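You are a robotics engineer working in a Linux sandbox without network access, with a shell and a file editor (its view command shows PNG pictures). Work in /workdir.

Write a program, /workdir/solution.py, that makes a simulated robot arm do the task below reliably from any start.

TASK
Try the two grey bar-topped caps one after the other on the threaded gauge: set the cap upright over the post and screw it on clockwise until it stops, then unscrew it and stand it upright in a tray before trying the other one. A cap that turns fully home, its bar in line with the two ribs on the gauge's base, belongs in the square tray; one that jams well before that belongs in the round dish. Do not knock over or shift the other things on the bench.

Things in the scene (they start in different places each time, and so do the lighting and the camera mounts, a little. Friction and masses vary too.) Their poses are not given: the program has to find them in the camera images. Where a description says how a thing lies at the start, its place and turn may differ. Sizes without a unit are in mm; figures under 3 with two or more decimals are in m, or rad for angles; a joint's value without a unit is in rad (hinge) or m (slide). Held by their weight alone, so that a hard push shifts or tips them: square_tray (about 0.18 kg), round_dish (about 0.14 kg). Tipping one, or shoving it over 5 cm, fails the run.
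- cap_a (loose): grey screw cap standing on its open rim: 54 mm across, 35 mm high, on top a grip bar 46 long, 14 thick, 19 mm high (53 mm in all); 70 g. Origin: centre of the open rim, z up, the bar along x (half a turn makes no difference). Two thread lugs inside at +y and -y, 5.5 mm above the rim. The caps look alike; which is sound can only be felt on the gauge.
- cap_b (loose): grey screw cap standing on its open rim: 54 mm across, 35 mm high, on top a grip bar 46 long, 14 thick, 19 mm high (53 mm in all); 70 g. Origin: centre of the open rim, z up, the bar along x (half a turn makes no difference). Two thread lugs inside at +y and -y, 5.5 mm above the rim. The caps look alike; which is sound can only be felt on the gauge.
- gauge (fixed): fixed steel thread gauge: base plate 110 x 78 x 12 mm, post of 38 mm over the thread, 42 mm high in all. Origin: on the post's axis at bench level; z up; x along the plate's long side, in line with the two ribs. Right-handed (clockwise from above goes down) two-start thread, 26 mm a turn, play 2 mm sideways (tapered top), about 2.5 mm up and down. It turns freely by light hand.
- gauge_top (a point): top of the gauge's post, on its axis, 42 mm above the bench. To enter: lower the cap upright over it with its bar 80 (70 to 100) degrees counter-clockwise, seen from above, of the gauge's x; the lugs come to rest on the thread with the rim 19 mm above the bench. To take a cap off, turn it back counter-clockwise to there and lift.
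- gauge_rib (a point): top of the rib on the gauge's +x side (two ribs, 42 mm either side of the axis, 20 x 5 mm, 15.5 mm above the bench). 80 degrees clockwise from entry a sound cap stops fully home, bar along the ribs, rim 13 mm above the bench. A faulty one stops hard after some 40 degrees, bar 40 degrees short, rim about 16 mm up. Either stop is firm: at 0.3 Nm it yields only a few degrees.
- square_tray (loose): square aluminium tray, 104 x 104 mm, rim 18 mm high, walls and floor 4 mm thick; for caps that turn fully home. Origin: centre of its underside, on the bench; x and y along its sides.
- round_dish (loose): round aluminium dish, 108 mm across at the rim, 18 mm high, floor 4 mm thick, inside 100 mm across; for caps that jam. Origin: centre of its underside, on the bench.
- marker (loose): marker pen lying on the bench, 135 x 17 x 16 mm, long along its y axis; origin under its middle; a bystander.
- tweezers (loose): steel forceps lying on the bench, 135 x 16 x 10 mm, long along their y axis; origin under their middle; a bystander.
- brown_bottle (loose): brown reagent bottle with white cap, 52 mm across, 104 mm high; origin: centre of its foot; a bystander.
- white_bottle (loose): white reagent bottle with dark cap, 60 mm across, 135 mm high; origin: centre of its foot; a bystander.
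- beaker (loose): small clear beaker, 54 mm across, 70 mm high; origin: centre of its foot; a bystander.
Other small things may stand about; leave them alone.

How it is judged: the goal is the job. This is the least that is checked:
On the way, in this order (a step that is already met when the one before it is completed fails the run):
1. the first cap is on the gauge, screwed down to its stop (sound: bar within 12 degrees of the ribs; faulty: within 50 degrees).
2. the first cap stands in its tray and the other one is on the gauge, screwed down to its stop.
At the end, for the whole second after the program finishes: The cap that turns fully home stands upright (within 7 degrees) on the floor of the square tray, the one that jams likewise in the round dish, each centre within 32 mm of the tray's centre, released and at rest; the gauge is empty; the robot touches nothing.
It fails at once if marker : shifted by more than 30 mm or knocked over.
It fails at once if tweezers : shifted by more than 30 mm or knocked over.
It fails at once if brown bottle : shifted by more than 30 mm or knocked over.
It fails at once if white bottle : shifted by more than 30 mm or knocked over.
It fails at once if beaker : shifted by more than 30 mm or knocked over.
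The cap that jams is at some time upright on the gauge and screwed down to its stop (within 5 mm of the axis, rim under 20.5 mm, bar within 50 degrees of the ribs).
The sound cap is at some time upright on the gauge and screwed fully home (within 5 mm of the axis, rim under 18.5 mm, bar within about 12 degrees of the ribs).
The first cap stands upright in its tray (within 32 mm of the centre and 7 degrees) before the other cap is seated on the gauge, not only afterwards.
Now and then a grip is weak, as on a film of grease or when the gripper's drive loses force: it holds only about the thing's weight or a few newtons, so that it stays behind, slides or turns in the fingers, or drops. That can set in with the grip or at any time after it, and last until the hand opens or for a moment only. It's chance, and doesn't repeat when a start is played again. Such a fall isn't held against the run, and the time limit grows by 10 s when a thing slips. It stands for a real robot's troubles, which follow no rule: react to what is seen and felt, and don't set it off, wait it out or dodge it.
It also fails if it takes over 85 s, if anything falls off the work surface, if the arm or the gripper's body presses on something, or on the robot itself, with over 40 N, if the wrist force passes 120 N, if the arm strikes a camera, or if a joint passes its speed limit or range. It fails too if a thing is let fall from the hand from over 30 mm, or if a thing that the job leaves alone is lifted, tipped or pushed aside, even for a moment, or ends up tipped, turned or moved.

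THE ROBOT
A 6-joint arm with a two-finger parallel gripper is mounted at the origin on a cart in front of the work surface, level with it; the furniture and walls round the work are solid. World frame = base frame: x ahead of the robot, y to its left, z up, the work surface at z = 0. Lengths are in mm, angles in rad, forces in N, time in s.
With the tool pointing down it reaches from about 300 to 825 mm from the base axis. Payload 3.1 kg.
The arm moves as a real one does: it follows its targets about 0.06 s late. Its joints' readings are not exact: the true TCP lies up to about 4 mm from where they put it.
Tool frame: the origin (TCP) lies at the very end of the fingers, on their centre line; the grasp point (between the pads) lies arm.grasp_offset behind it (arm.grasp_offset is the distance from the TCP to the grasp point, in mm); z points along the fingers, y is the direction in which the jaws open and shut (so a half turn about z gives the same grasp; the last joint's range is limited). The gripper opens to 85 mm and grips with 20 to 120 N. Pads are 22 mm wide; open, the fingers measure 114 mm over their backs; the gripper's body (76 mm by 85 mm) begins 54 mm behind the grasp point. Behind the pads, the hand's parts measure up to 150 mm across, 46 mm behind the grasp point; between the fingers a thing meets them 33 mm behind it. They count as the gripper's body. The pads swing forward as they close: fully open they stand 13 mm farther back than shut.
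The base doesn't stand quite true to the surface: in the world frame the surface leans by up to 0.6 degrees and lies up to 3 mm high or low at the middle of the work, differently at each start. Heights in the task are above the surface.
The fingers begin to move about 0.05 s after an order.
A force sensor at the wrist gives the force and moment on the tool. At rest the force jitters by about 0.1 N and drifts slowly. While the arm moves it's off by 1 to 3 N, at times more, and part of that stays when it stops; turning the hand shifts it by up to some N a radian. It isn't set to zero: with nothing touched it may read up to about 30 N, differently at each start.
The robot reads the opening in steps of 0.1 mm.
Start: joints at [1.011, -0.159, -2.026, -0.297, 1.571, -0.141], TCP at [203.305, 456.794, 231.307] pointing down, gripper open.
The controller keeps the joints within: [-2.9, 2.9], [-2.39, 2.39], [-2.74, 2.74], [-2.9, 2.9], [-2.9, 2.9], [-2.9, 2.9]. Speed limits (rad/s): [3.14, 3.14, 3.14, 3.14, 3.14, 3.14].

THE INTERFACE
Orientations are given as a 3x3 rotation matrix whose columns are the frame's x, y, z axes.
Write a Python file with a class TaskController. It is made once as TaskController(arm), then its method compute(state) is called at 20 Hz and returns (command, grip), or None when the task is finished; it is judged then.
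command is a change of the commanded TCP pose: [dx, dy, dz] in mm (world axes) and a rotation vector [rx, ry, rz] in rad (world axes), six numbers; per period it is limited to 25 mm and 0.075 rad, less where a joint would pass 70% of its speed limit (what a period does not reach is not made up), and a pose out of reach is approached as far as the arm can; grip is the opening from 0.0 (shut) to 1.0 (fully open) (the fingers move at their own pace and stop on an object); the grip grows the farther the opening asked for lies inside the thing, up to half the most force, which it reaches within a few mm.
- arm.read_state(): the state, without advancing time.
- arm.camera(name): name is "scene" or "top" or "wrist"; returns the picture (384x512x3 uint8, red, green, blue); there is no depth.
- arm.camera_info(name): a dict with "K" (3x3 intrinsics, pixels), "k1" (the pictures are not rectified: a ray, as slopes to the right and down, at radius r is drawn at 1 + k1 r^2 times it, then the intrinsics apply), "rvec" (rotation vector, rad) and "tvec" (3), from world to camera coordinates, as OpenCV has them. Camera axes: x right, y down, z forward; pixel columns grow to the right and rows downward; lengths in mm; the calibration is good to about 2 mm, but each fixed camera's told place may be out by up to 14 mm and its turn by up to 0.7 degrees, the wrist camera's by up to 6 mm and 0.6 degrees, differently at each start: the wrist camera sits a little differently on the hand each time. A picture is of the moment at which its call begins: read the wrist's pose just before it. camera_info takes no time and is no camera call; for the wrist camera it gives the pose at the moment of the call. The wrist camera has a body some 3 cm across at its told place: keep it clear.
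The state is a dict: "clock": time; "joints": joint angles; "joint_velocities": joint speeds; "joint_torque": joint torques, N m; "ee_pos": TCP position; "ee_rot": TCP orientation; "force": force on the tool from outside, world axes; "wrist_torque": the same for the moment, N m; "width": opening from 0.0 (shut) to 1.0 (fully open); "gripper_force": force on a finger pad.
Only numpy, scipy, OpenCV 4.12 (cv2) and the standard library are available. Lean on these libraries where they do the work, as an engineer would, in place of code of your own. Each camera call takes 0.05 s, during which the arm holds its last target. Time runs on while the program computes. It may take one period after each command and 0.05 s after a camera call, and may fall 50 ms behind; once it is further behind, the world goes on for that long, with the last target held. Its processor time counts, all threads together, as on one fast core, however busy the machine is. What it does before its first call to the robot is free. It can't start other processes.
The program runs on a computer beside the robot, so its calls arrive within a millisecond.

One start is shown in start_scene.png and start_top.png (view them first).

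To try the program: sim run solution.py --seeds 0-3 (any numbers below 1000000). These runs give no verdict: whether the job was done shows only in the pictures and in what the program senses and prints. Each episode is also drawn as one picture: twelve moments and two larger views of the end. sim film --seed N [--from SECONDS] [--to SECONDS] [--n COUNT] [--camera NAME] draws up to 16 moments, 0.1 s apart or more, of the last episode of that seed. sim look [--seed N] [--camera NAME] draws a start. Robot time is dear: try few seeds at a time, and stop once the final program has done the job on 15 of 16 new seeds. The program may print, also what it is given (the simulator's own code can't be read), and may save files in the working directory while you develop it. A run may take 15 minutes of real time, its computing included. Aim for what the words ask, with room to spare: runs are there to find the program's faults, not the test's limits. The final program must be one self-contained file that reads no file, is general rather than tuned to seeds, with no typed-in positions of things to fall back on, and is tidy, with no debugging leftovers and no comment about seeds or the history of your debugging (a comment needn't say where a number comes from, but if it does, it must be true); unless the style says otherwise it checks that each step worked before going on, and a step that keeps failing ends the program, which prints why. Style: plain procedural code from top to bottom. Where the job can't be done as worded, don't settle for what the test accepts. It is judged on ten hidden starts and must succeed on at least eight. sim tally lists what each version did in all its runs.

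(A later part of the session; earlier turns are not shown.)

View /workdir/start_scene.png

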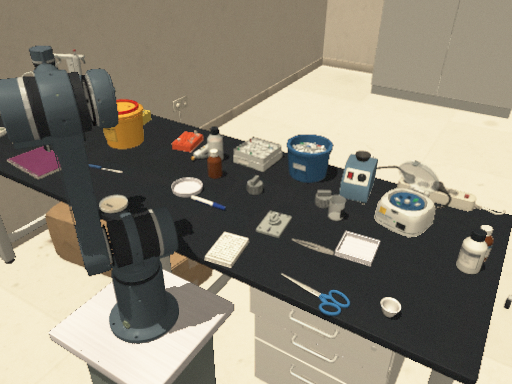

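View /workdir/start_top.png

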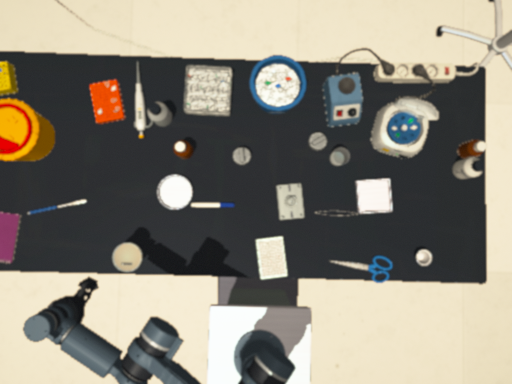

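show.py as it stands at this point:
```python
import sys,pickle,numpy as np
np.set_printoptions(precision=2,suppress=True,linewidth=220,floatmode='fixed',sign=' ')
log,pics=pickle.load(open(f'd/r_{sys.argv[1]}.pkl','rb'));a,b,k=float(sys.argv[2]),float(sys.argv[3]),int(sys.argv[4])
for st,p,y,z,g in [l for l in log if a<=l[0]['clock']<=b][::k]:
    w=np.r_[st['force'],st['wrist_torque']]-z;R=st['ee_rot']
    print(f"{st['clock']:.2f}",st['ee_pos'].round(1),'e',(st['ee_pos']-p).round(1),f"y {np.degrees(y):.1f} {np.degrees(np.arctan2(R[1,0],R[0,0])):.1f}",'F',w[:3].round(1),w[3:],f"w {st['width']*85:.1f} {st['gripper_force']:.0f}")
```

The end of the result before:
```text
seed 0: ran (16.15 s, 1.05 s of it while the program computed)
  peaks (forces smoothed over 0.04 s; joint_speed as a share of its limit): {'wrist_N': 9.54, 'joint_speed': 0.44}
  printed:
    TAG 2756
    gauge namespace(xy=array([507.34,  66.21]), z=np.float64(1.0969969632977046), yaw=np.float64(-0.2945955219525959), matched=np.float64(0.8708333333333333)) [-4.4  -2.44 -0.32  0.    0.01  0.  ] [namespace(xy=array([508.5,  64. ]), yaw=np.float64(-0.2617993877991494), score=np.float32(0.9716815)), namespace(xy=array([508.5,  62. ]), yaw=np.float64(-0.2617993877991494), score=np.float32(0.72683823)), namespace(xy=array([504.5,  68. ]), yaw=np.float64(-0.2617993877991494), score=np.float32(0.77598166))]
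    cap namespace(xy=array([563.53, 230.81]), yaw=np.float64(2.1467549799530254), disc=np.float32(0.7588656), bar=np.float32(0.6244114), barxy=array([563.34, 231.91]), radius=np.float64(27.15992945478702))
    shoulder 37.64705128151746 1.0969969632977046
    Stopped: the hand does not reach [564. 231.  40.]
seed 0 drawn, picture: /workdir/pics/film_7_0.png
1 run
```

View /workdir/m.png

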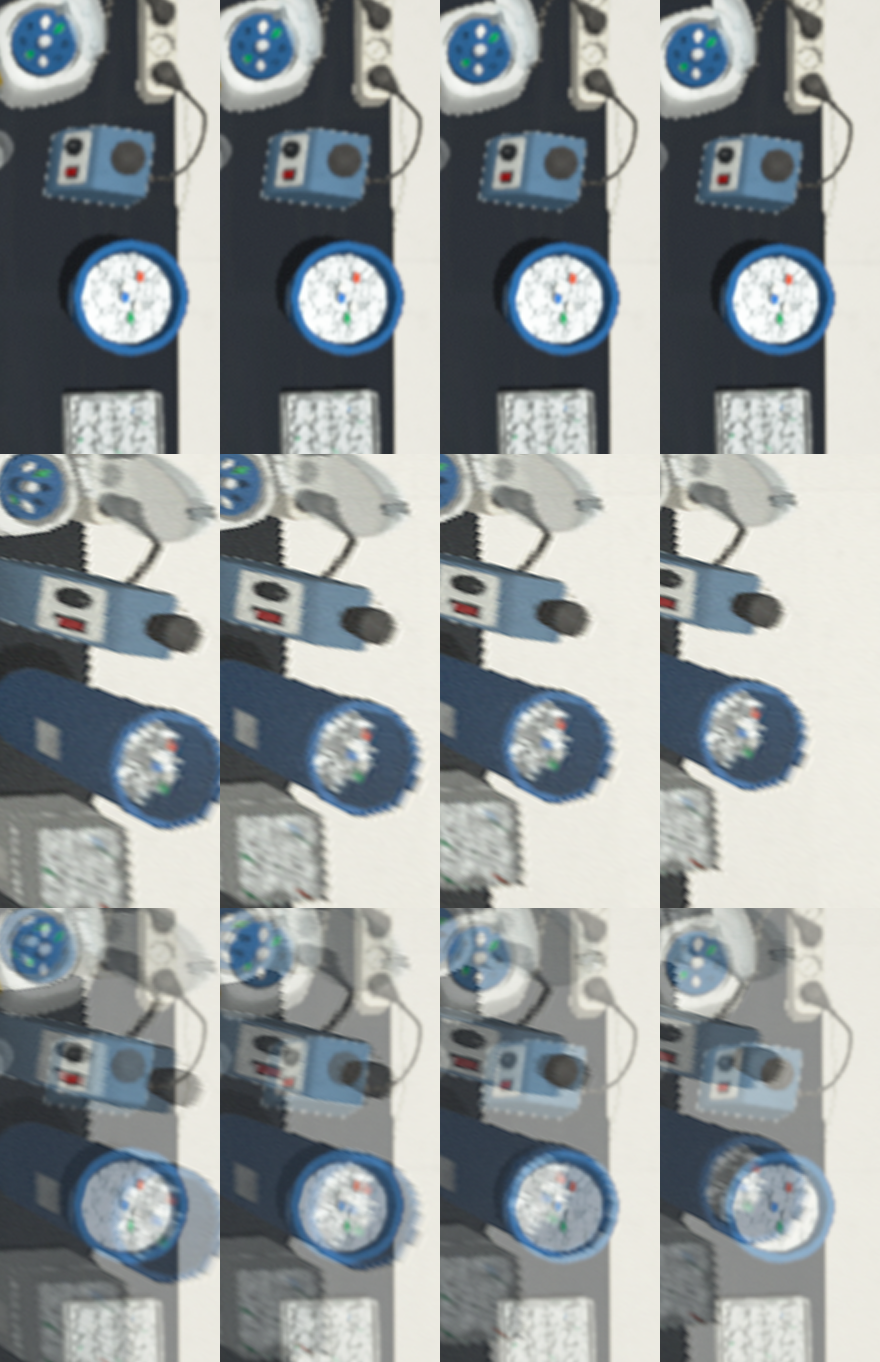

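```bash
cd /workdir; python3 show.py 2756 9.5 17 2
```

```text
9.50 [ 538.40  284.30  155.90] e [-5.80 12.20 -0.20] y -59.5 -60.3 F [ 1.80  4.00 -7.30] [ 0.16  0.02  0.02] w 29.9 0
9.60 [ 544.40  272.60  155.90] e [-8.50 19.10 -0.20] y -58.4 -59.6 F [ 4.70  2.20 -5.50] [ 0.11 -0.01  0.01] w 29.9 0
9.70 [ 553.40  253.90  155.90] e [-7.20 16.70 -0.20] y -57.4 -58.6 F [ 3.60  3.00 -8.00] [ 0.05 -0.04  0.01] w 29.9 0
9.80 [ 561.60  235.20  155.90] e [-2.00  4.40 -0.20] y -57.0 -57.9 F [ 3.00  2.70 -7.10] [ 0.05 -0.04  0.01] w 29.9 0
9.90 [ 566.90  222.70  156.30] e [ 3.30 -8.10  8.70] y -57.0 -57.9 F [ 3.40  0.00 -7.10] [-0.15 -0.12  0.01] w 29.9 0
10.00 [ 567.00  229.50  151.50] e [ 3.50 -1.30 27.00] y -57.0 -57.2 F [ 2.90  3.70 -5.90] [ 0.04 -0.02  0.01] w 29.9 0
10.10 [ 567.20  231.40  129.20] e [  3.60   0.60  34.80] y -57.0 -57.1 F [ 4.40  2.40 -7.20] [ 0.05 -0.03  0.01] w 29.9 0
10.20 [ 566.80  230.70   97.90] e [ 3.20 -0.10 31.10] y -57.0 -57.2 F [ 2.40  4.20 -8.80] [ 0.04 -0.02  0.02] w 29.9 0
10.30 [ 565.90  230.50   68.90] e [ 2.40 -0.30 18.60] y -57.0 -57.2 F [ 3.30  1.70 -8.10] [ 0.05 -0.03  0.02] w 29.9 0
10.40 [ 565.10  230.30   51.30] e [ 1.60 -0.50  3.20] y -57.0 -57.2 F [ 2.60  3.30 -9.10] [ 0.07 -0.04  0.02] w 29.9 0
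10.50 [ 565.70  230.50   49.40] e [ 2.10 -0.30  1.30] y -57.0 -57.1 F [ 3.10  2.40 -6.90] [ 0.07 -0.02  0.02] w 29.9 0
10.60 [ 565.30  230.40   48.90] e [ 1.70 -0.40  0.80] y -57.0 -57.1 F [ 3.30  2.20 -7.80] [ 0.04 -0.02  0.01] w 29.9 0
10.70 [ 564.40  230.60   48.30] e [ 0.90 -0.20  0.20] y -57.0 -57.1 F [ 3.50  2.40 -7.20] [ 0.05 -0.04  0.02] w 29.9 0
10.80 [ 564.00  230.80   48.00] e [ 0.40 -0.10 -0.10] y -57.0 -57.0 F [ 2.80  2.20 -7.40] [ 0.06 -0.03  0.02] w 29.9 0
10.90 [ 563.70  230.80   47.70] e [ 0.10 -0.00 -0.40] y -57.0 -57.0 F [ 3.20  2.50 -7.40] [ 0.06 -0.04  0.01] w 29.9 0
11.00 [ 563.60  230.80   47.60] e [ 0.00 -0.00  1.50] y -57.0 -57.0 F [ 0.10  0.10 -0.30] [ 0.00  0.01  0.00] w 29.9 0
11.10 [ 564.30  231.00   47.90] e [ 0.80  0.20  3.80] y -57.0 -57.0 F [ 0.10 -0.30  0.20] [-0.00  0.01 -0.01] w 29.9 0
11.20 [ 564.00  230.90   45.50] e [ 0.40  0.10  3.40] y -57.0 -57.0 F [-0.80  0.60 -0.60] [-0.01  0.01 -0.00] w 29.9 0
11.30 [ 563.80  230.90   43.00] e [ 0.30  0.10  2.90] y -57.0 -57.0 F [-0.60 -0.40  0.20] [-0.01  0.01  0.00] w 29.9 0
11.40 [ 563.70  230.80   40.60] e [ 0.20  0.00  2.50] y -57.0 -57.0 F [-0.10 -0.20 -0.30] [-0.00  0.00  0.01] w 29.9 0
11.50 [ 563.60  230.90   38.30] e [ 0.10  0.10  2.20] y -57.0 -57.0 F [-0.10 -0.10 -1.10] [-0.01  0.01  0.01] w 29.9 0
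11.60 [ 564.50  231.20   37.60] e [ 0.90  0.40  0.00] y -57.0 -57.0 F [-1.90 -0.50  5.40] [-0.14  0.38  0.00] w 30.1 2
11.70 [ 564.80  231.30   37.60] e [ 1.20  0.50 -1.00] y -57.0 -57.0 F [-1.80 -0.50  8.60] [-0.16  0.44 -0.00] w 30.1 4
11.80 [ 564.70  231.30   37.60] e [ 1.20  0.50 -2.00] y -57.0 -57.0 F [ 1.50  0.70  6.60] [ 0.07 -0.22 -0.00] w 30.1 3
11.90 [ 564.30  231.20   37.70] e [ 0.80  0.40 -2.00] y -57.0 -57.0 F [ 1.80  0.50  5.40] [ 0.11 -0.30 -0.01] w 30.1 3
12.00 [ 564.30  231.20   37.60] e [ 0.70  0.40 -2.00] y -57.0 -57.0 F [ 2.00  0.60  5.50] [ 0.09 -0.35 -0.00] w 30.1 3
12.10 [ 564.30  231.20   37.60] e [ 0.70  0.40 -2.00] y -57.0 -57.0 F [ 1.90  0.60  5.50] [ 0.10 -0.33 -0.00] w 30.1 3
12.20 [ 564.30  231.20   37.70] e [ 0.70  0.40 -2.00] y -57.0 -57.0 F [ 2.00  0.60  5.60] [ 0.10 -0.34 -0.00] w 30.1 3
12.30 [ 564.30  231.20   37.60] e [ 0.70  0.40 -2.00] y -57.0 -57.0 F [ 1.90  0.70  5.50] [ 0.10 -0.34 -0.01] w 30.1 3
12.40 [ 564.30  231.20   37.70] e [ 0.70  0.40 -2.00] y -57.0 -57.0 F [ 1.90  0.70  5.60] [ 0.10 -0.35 -0.01] w 30.1 3
12.50 [ 564.30  231.20   37.60] e [ 0.70  0.40 -2.00] y -57.0 -57.0 F [ 2.00  0.60  5.60] [ 0.11 -0.33  0.01] w 30.1 3
12.60 [ 564.30  231.20   37.70] e [ 0.70  0.40 -2.00] y -57.0 -57.0 F [ 2.10  0.60  5.60] [ 0.10 -0.34 -0.00] w 30.1 3
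12.70 [ 564.30  231.20   37.60] e [ 0.70  0.40 -2.00] y -57.0 -57.0 F [ 2.00  0.60  5.60] [ 0.11 -0.34  0.00] w 30.1 3
12.80 [ 564.30  231.20   37.60] e [ 0.70  0.40 -2.00] y -57.0 -57.0 F [ 1.90  0.70  5.60] [ 0.11 -0.33 -0.00] w 30.1 3
12.90 [ 564.30  231.20   37.60] e [ 0.70  0.40 -2.00] y -57.0 -57.0 F [ 2.00  0.70  5.60] [ 0.09 -0.33 -0.00] w 30.1 3
13.00 [ 564.30  231.20   37.60] e [ 0.70  0.40 -2.00] y -57.0 -57.0 F [ 2.00  0.60  5.60] [ 0.10 -0.34  0.00] w 30.1 3
13.10 [ 564.30  231.20   37.70] e [ 0.70  0.40 -2.00] y -57.0 -57.0 F [ 2.00  0.60  5.50] [ 0.10 -0.34 -0.00] w 30.1 3
13.20 [ 564.20  231.20   37.70] e [ 0.70  0.30 -2.00] y -57.0 -57.0 F [ 1.60  0.60  4.90] [ 0.10 -0.28  0.00] w 30.1 2
13.30 [ 563.60  231.00   37.70] e [ 0.00  0.20 -2.00] y -57.0 -57.0 F [ 1.40  0.20  2.50] [ 0.08 -0.23 -0.01] w 30.1 1
13.40 [ 562.80  230.80   37.80] e [-0.80 -0.00 -1.80] y -57.0 -57.0 F [ 0.00  0.00 -0.10] [-0.00  0.00 -0.00] w 29.9 0
13.50 [ 562.70  230.70   38.70] e [-0.90 -0.10 -0.90] y -57.0 -57.0 F [-0.40  0.30 -0.10] [ 0.00  0.00  0.00] w 29.9 0
13.60 [ 562.70  230.70   39.50] e [-0.90 -0.10 -0.10] y -57.0 -57.0 F [-0.20  0.20 -0.30] [-0.00  0.02  0.01] w 29.9 0
13.70 [ 562.70  230.80   39.90] e [-0.90 -0.10  0.20] y -57.0 -57.0 F [-0.10  0.00 -0.20] [-0.02  0.00  0.01] w 29.9 0
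13.80 [ 562.60  230.70   39.90] e [-0.90 -0.10  0.30] y -57.0 -56.9 F [-0.20 -0.10 -0.00] [-0.01  0.01 -0.01] w 29.9 0
13.90 [ 562.50  230.70   39.80] e [-1.00 -0.10  0.20] y -57.0 -56.9 F [-0.20  0.00 -0.00] [-0.01 -0.01  0.01] w 29.9 0
14.00 [ 562.50  230.70   39.80] e [-1.10 -0.10  0.10] y -57.0 -56.9 F [-0.10  0.20  0.00] [ 0.00 -0.00  0.00] w 29.9 0
14.10 [ 562.70  230.80   40.00] e [-0.80 -0.00  0.30] y -57.0 -56.9 F [-0.40  0.40  0.20] [-0.01  0.01 -0.01] w 29.9 0
14.20 [ 563.80  231.10   41.00] e [ 0.30  0.20  1.40] y -57.0 -56.9 F [-0.00  0.20  0.00] [ 0.00 -0.00  0.00] w 29.9 0
14.30 [ 564.10  231.20   41.30] e [ 0.60  0.30  1.70] y -57.0 -56.9 F [-0.10  0.20 -0.00] [-0.00  0.01 -0.01] w 29.9 0
14.40 [ 564.10  231.20   41.30] e [ 0.60  0.30  1.70] y -57.0 -56.9 F [-0.10  0.00 -0.20] [-0.01  0.00 -0.00] w 29.9 0
14.50 [ 564.10  231.20   41.30] e [ 0.60  0.30  1.70] y -57.0 -56.9 F [-0.10  0.20 -0.10] [-0.00  0.01  0.00] w 29.9 0
14.60 [ 564.10  231.20   41.30] e [ 0.60  0.30  1.70] y -57.0 -56.9 F [-0.20  0.20 -0.10] [-0.02  0.01  0.00] w 29.9 0
14.70 [ 564.60  231.30   41.70] e [ 1.10  0.50  2.00] y -57.0 -56.9 F [ 0.10  0.20 -0.00] [-0.00  0.01  0.01] w 29.9 0
14.80 [ 564.70  231.30   41.10] e [ 1.20  0.50  1.40] y -57.0 -56.9 F [-0.20  0.10 -0.10] [-0.02  0.01 -0.01] w 29.9 0
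```

```bash
cd /workdir; python3 -c "
import pickle,numpy as np
np.set_printoptions(precision=2,suppress=True,linewidth=220,floatmode='fixed',sign=' ')
log,pics=pickle.load(open('d/r_2756.pkl','rb'))
q0=None
for st,p,y,z,g in log:
  if 10.4<st['clock']<15:
    if q0 is None:q0=st['joints']
    print(f\"{st['clock']:.2f}\",(st['joints']-q0)*1000,st['joint_torque'],(st['ee_pos']-p).round(1))
"
```

```text
10.45 [ 0.00  0.00  0.00  0.00  0.00  0.00] [  3.86 -21.29   9.83  -7.87   0.48  -1.09] [ 1.60 -0.50  0.70]
10.50 [ 0.13 -0.18 -0.55 -3.56 -0.00 -0.40] [  4.26 -20.31   8.31  -7.21   0.51  -0.91] [ 2.10 -0.30  1.30]
10.55 [ 0.14 -0.28 -0.80 -5.52  0.01 -0.93] [  4.62 -22.07   7.28  -6.88   0.53  -0.91] [ 2.50 -0.20  1.70]
10.60 [ 0.09  0.00 -2.28 -5.54 -0.02 -1.06] [  5.04 -22.91   8.58  -7.42   0.55  -0.90] [ 1.70 -0.40  0.80]
10.65 [ 0.30 -0.11 -3.34 -5.58 -0.02 -1.17] [  4.18 -23.56   8.27  -7.84   0.57  -0.91] [ 1.20 -0.50  0.40]
10.70 [ 0.81 -0.07 -4.12 -6.30  0.00 -1.26] [  3.76 -24.10   8.24  -7.30   0.60  -0.91] [ 0.90 -0.20  0.20]
10.75 [ 1.13 -0.12 -4.71 -6.78 -0.00 -1.34] [  3.77 -24.67   8.17  -7.25   0.60  -0.92] [ 0.70 -0.10  0.10]
10.80 [ 1.29 -0.11 -5.21 -7.02 -0.01 -1.40] [  3.85 -25.21   8.21  -7.27   0.68  -0.91] [ 0.40 -0.10 -0.10]
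10.85 [ 1.41 -0.09 -5.62 -7.17  0.00 -1.44] [  3.84 -25.75   8.24  -7.30   0.72  -0.91] [ 0.20 -0.00 -0.30]
10.90 [ 1.48 -0.11 -5.90 -7.32 -0.00 -1.48] [  3.84 -26.34   8.18  -7.26   0.74  -0.90] [ 0.10 -0.00 -0.40]
10.95 [ 1.51 -0.11 -6.13 -7.43 -0.01 -1.52] [  3.84 -26.90   8.16  -7.27   0.76  -0.92] [ 0.00 -0.00  0.50]
11.00 [ 1.53 -0.09 -6.43 -8.10 -0.01 -1.54] [  3.86 -21.21   8.21  -7.36   0.80  -0.88] [ 0.00 -0.00  1.50]
11.05 [  1.54  -0.09  -6.90 -10.38  -0.01  -1.58] [  3.85 -16.17   8.23  -7.34   0.84  -0.92] [ 0.30  0.10  2.80]
11.10 [  1.57   0.91  -7.02 -13.42   0.01  -1.58] [  3.81 -15.70   7.46  -6.99   0.83  -0.91] [ 0.80  0.20  3.80]
11.15 [  1.52   3.06  -7.62 -15.91  -0.00  -1.59] [  3.78 -16.48   8.00  -7.24   0.87  -0.92] [ 0.70  0.20  3.70]
11.20 [  1.57   5.63  -8.26 -18.40  -0.00  -1.61] [  3.78 -16.82   8.16  -7.30   0.91  -0.94] [ 0.40  0.10  3.40]
11.25 [  1.52   8.26  -8.72 -21.10  -0.01  -1.62] [  3.73 -16.81   8.05  -7.29   0.94  -0.93] [ 0.40  0.10  3.10]
11.30 [  1.55  10.94  -9.11 -23.81  -0.00  -1.63] [  3.68 -16.86   8.03  -7.27   0.96  -0.93] [ 0.30  0.10  2.90]
11.35 [  1.54  13.61  -9.49 -26.50  -0.01  -1.63] [  3.65 -16.90   8.03  -7.30   1.00  -0.91] [ 0.20  0.00  2.70]
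11.40 [  1.52  16.22  -9.84 -29.16  -0.01  -1.64] [  3.65 -16.93   7.97  -7.31   1.03  -0.91] [ 0.20  0.00  2.50]
11.45 [  1.54  18.78 -10.18 -31.83   0.58  -1.63] [  3.59 -16.93   7.97  -7.31   0.80  -0.90] [ 0.10  0.10  2.30]
11.50 [  1.53  21.29 -10.50 -34.50   0.60  -1.64] [  3.53 -16.94   7.94  -7.31   0.77  -0.91] [ 0.10  0.10  2.20]
11.55 [  1.53  23.33 -10.61 -37.65   0.59  -1.64] [  3.53 -15.53   7.44  -6.80   0.74  -0.90] [ 0.30  0.20  2.60]
11.60 [  1.60  24.83 -10.35 -41.13   0.56  -1.64] [  3.48 -12.92   6.70  -6.32   0.74  -0.90] [ 0.90  0.40  0.00]
11.65 [  1.63  25.53 -10.25 -42.93   0.53  -1.63] [  3.48 -25.43   7.70  -4.12   0.74  -0.88] [ 1.20  0.50 -0.30]
11.70 [  1.66  25.56 -10.23 -42.93   0.50  -1.65] [  3.49 -31.33   8.22  -1.53   0.72  -0.92] [ 1.20  0.50 -1.00]
11.75 [  1.65  25.58 -10.19 -42.92   0.49  -1.63] [  3.51 -33.17   8.51  -0.26   0.72  -0.89] [ 1.20  0.50 -1.70]
11.80 [  1.59  25.34 -10.05 -41.96   0.60  -1.64] [  3.52 -33.79   8.94  -0.26   0.72  -0.91] [ 1.20  0.50 -2.00]
11.85 [  1.60  24.73 -10.15 -40.39   0.57  -1.66] [  3.49 -34.02   9.12  -0.36   0.73  -0.91] [ 0.90  0.40 -2.00]
11.90 [  1.56  24.42 -10.14 -39.55   0.62  -1.65] [  3.50 -34.08   9.12  -0.40   0.74  -0.91] [ 0.80  0.40 -2.00]
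11.95 [  1.57  24.43 -10.10 -39.42   0.61  -1.65] [  3.48 -33.73   9.08  -0.30   0.71  -0.90] [ 0.70  0.40 -2.00]
12.00 [  1.59  24.42 -10.10 -39.43   0.58  -1.64] [  3.51 -33.57   9.09  -0.29   0.70  -0.90] [ 0.70  0.40 -2.00]
12.05 [  1.58  24.43 -10.09 -39.43   0.60  -1.64] [  3.50 -33.55   9.12  -0.28   0.70  -0.87] [ 0.70  0.40 -2.00]
12.10 [  1.58  24.42 -10.10 -39.43   0.60  -1.66] [  3.51 -33.50   9.10  -0.25   0.74  -0.90] [ 0.70  0.40 -2.00]
12.15 [  1.59  24.43 -10.10 -39.44   0.60  -1.65] [  3.47 -33.55   9.09  -0.27   0.73  -0.90] [ 0.70  0.40 -2.00]
12.20 [  1.58  24.42 -10.10 -39.44   0.61  -1.64] [  3.51 -33.53   9.11  -0.26   0.74  -0.89] [ 0.70  0.40 -2.00]
12.25 [  1.57  24.42 -10.10 -39.42   0.61  -1.65] [  3.50 -33.53   9.11  -0.31   0.75  -0.91] [ 0.70  0.40 -2.00]
12.30 [  1.58  24.43 -10.10 -39.42   0.61  -1.66] [  3.51 -33.54   9.10  -0.30   0.73  -0.89] [ 0.70  0.40 -2.00]
12.35 [  1.58  24.43 -10.10 -39.43   0.60  -1.64] [  3.50 -33.51   9.10  -0.29   0.70  -0.88] [ 0.70  0.40 -2.00]
12.40 [  1.57  24.42 -10.08 -39.43   0.60  -1.64] [  3.52 -33.54   9.10  -0.29   0.73  -0.88] [ 0.70  0.40 -2.00]
12.45 [  1.58  24.43 -10.10 -39.42   0.60  -1.64] [  3.50 -33.56   9.12  -0.28   0.72  -0.91] [ 0.70  0.40 -2.00]
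12.50 [  1.58  24.42 -10.10 -39.43   0.59  -1.65] [  3.50 -33.54   9.08  -0.29   0.73  -0.93] [ 0.70  0.40 -2.00]
12.55 [  1.58  24.43 -10.09 -39.43   0.60  -1.64] [  3.49 -33.55   9.12  -0.29   0.74  -0.92] [ 0.70  0.40 -2.00]
12.60 [  1.58  24.42 -10.09 -39.43   0.61  -1.65] [  3.50 -33.54   9.09  -0.28   0.72  -0.92] [ 0.70  0.40 -2.00]
12.65 [  1.57  24.43 -10.10 -39.43   0.61  -1.64] [  3.51 -33.54   9.08  -0.29   0.72  -0.87] [ 0.70  0.40 -2.00]
12.70 [  1.57  24.43 -10.10 -39.43   0.60  -1.65] [  3.50 -33.54   9.12  -0.30   0.73  -0.92] [ 0.70  0.40 -2.00]
12.75 [  1.58  24.43 -10.10 -39.44   0.60  -1.65] [  3.51 -33.52   9.11  -0.29   0.69  -0.92] [ 0.70  0.40 -2.00]
12.80 [  1.57  24.43 -10.10 -39.44   0.61  -1.65] [  3.50 -33.53   9.09  -0.30   0.72  -0.92] [ 0.70  0.40 -2.00]
12.85 [  1.58  24.42 -10.10 -39.43   0.61  -1.64] [  3.52 -33.54   9.11  -0.28   0.70  -0.89] [ 0.70  0.40 -2.00]
12.90 [  1.57  24.43 -10.10 -39.43   0.60  -1.65] [  3.50 -33.51   9.11  -0.32   0.69  -0.91] [ 0.70  0.40 -2.00]
12.95 [  1.58  24.43 -10.10 -39.43   0.61  -1.65] [  3.51 -33.52   9.10  -0.32   0.73  -0.90] [ 0.70  0.40 -2.00]
13.00 [  1.59  24.42 -10.10 -39.43   0.60  -1.65] [  3.49 -33.52   9.09  -0.29   0.73  -0.90] [ 0.70  0.40 -2.00]
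13.05 [  1.57  24.42 -10.11 -39.43   0.61  -1.65] [  3.50 -33.54   9.10  -0.29   0.71  -0.88] [ 0.70  0.40 -2.00]
13.10 [  1.58  24.42 -10.09 -39.42   0.60  -1.64] [  3.49 -33.53   9.11  -0.26   0.70  -0.90] [ 0.70  0.40 -2.00]
13.15 [  1.57  24.41 -10.10 -39.44   0.61  -1.65] [  3.44 -35.28   8.79  -0.11   0.71  -0.92] [ 0.70  0.40 -2.00]
13.20 [  1.57  24.25 -10.23 -39.30   0.61  -1.64] [  3.39 -34.97   8.35  -0.21   0.73  -0.89] [ 0.70  0.30 -2.00]
13.25 [  1.57  23.76 -10.26 -37.90   0.61  -1.63] [  3.34 -35.61   7.96  -0.50   0.72  -0.93] [ 0.40  0.30 -2.00]
13.30 [  1.59  22.81 -10.40 -35.59   0.62  -1.64] [  3.24 -36.28   7.69  -0.90   0.70  -0.94] [ 0.00  0.20 -2.00]
13.35 [  1.62  21.76 -10.61 -33.22   0.62  -1.64] [  3.13 -37.43   7.67  -1.31   0.66  -0.95] [-0.40  0.10 -1.90]
13.40 [  1.62  20.78 -10.80 -31.11   0.59  -1.63] [  2.97 -38.63   7.97  -1.68   0.68  -0.97] [-0.80 -0.00 -1.80]
13.45 [  1.63  19.74 -10.84 -29.63   0.59  -1.64] [  2.85 -39.04   8.62  -1.72   0.67  -0.96] [-0.90 -0.10 -1.50]
13.50 [  1.62  18.45 -10.78 -28.72   0.58  -1.63] [  2.67 -38.33   9.42  -1.63   0.61  -1.04] [-0.90 -0.10 -0.90]
13.55 [  1.63  17.38 -10.79 -27.89   0.59  -1.65] [  2.51 -38.29  10.29  -1.66   0.58  -1.05] [-0.90 -0.10 -0.40]
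13.60 [  1.61  16.62 -10.81 -27.24   0.59  -1.66] [  2.37 -38.37  11.15  -1.65   0.55  -1.11] [-0.90 -0.10 -0.10]
13.65 [  1.62  16.07 -10.79 -26.77   0.59  -1.65] [  2.22 -38.31  12.14  -1.69   0.57  -1.12] [-0.90 -0.10  0.10]
13.70 [  1.63  15.76 -10.78 -26.44   0.59  -1.64] [  2.00 -38.32  13.16  -1.66   0.54  -1.13] [-0.90 -0.10  0.20]
13.75 [  1.62  15.60 -10.80 -26.19   0.59  -1.64] [  1.84 -38.41  14.35  -1.69   0.52  -1.17] [-0.90 -0.10  0.30]
13.80 [  1.62  15.58 -10.80 -26.02   0.60  -2.41] [  1.61 -38.35  15.61  -1.68   0.47  -0.91] [-0.90 -0.10  0.30]
13.85 [  1.63  15.59 -10.80 -25.85   0.59  -2.42] [  1.42 -37.96  17.02  -1.71   0.48  -0.85] [-1.00 -0.10  0.20]
13.90 [  1.63  15.57 -10.80 -25.74   0.59  -2.42] [  1.21 -37.47  18.52  -1.66   0.50  -0.88] [-1.00 -0.10  0.20]
13.95 [  1.61  15.58 -10.81 -25.62   0.60  -2.40] [  0.94 -36.87  20.17  -1.68   0.46  -0.85] [-1.00 -0.10  0.20]
14.00 [  1.61  15.58 -10.80 -25.48   0.60  -2.41] [  0.76 -36.10  21.96  -1.68   0.40  -0.83] [-1.10 -0.10  0.10]
14.05 [  1.62  15.59 -10.80 -25.36   0.59  -2.41] [  0.53 -35.30  23.19  -1.68   0.41  -0.81] [-1.10 -0.10  0.10]
14.10 [  1.63  15.67 -10.07 -25.07   0.59  -2.41] [  0.27 -34.36  22.89  -1.79   0.37  -0.82] [-0.80 -0.00  0.30]
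14.15 [  1.62  15.55  -8.80 -25.11   0.60  -2.41] [  0.01 -33.29  22.11  -1.71   0.36  -0.80] [-0.20  0.10  1.00]
14.20 [  1.62  15.57  -7.83 -25.11   0.59  -2.40] [ -0.26 -32.07  22.15  -1.81   0.35  -0.80] [ 0.30  0.20  1.40]
14.25 [  1.62  15.58  -7.36 -25.11   0.59  -2.41] [ -0.55 -30.76  22.30  -2.04   0.36  -0.82] [ 0.50  0.30  1.60]
14.30 [  1.62  15.58  -7.15 -25.10   0.59  -2.40] [ -0.82 -29.31  22.33  -2.50   0.29  -0.78] [ 0.60  0.30  1.70]
14.35 [  1.61  15.59  -7.12 -25.09   0.59  -2.41] [ -1.13 -27.76  22.29  -3.04   0.28  -0.82] [ 0.60  0.30  1.70]
14.40 [  1.62  15.61  -7.14 -25.08   0.60  -2.40] [ -1.41 -26.12  22.06  -3.75   0.27  -0.80] [ 0.60  0.30  1.70]
14.45 [  1.62  15.59  -7.12 -25.08   0.58  -2.41] [ -1.71 -24.30  21.72  -4.48   0.26  -0.84] [ 0.60  0.30  1.70]
14.50 [  1.62  15.59  -7.13 -25.08   0.60  -2.41] [ -2.04 -22.41  21.27  -5.34   0.22  -0.83] [ 0.60  0.30  1.70]
14.55 [  1.63  15.59  -7.13 -25.08   0.60  -2.41] [ -2.35 -20.37  20.74  -6.26   0.19  -0.86] [ 0.60  0.30  1.70]
14.60 [  1.63  15.60  -7.14 -25.09   0.59  -2.41] [ -2.71 -18.26  20.13  -7.29   0.21  -0.88] [ 0.60  0.30  1.70]
14.65 [  1.62  15.63  -7.20 -25.62   0.61  -2.40] [ -3.03 -16.02  19.40  -7.30   0.17  -0.87] [ 0.70  0.40  1.80]
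14.70 [  1.63  15.86  -7.02 -27.24   0.60  -2.41] [ -3.36 -16.48  18.56  -7.08   0.14  -0.86] [ 1.10  0.50  2.00]
14.75 [  1.62  16.64  -7.13 -28.37   0.59  -2.41] [ -3.74 -16.92  17.28  -7.28   0.15  -0.91] [ 1.10  0.50  1.70]
14.80 [  1.60  17.51  -7.16 -29.30   0.59  -2.41] [ -4.13 -17.26  15.83  -7.33   0.12  -0.93] [ 1.20  0.50  1.40]
14.85 [  1.62  18.14  -7.13 -30.37   0.59  -2.41] [ -4.45 -17.06  14.25  -7.23   0.10  -0.96] [ 1.30  0.50  1.30]
```

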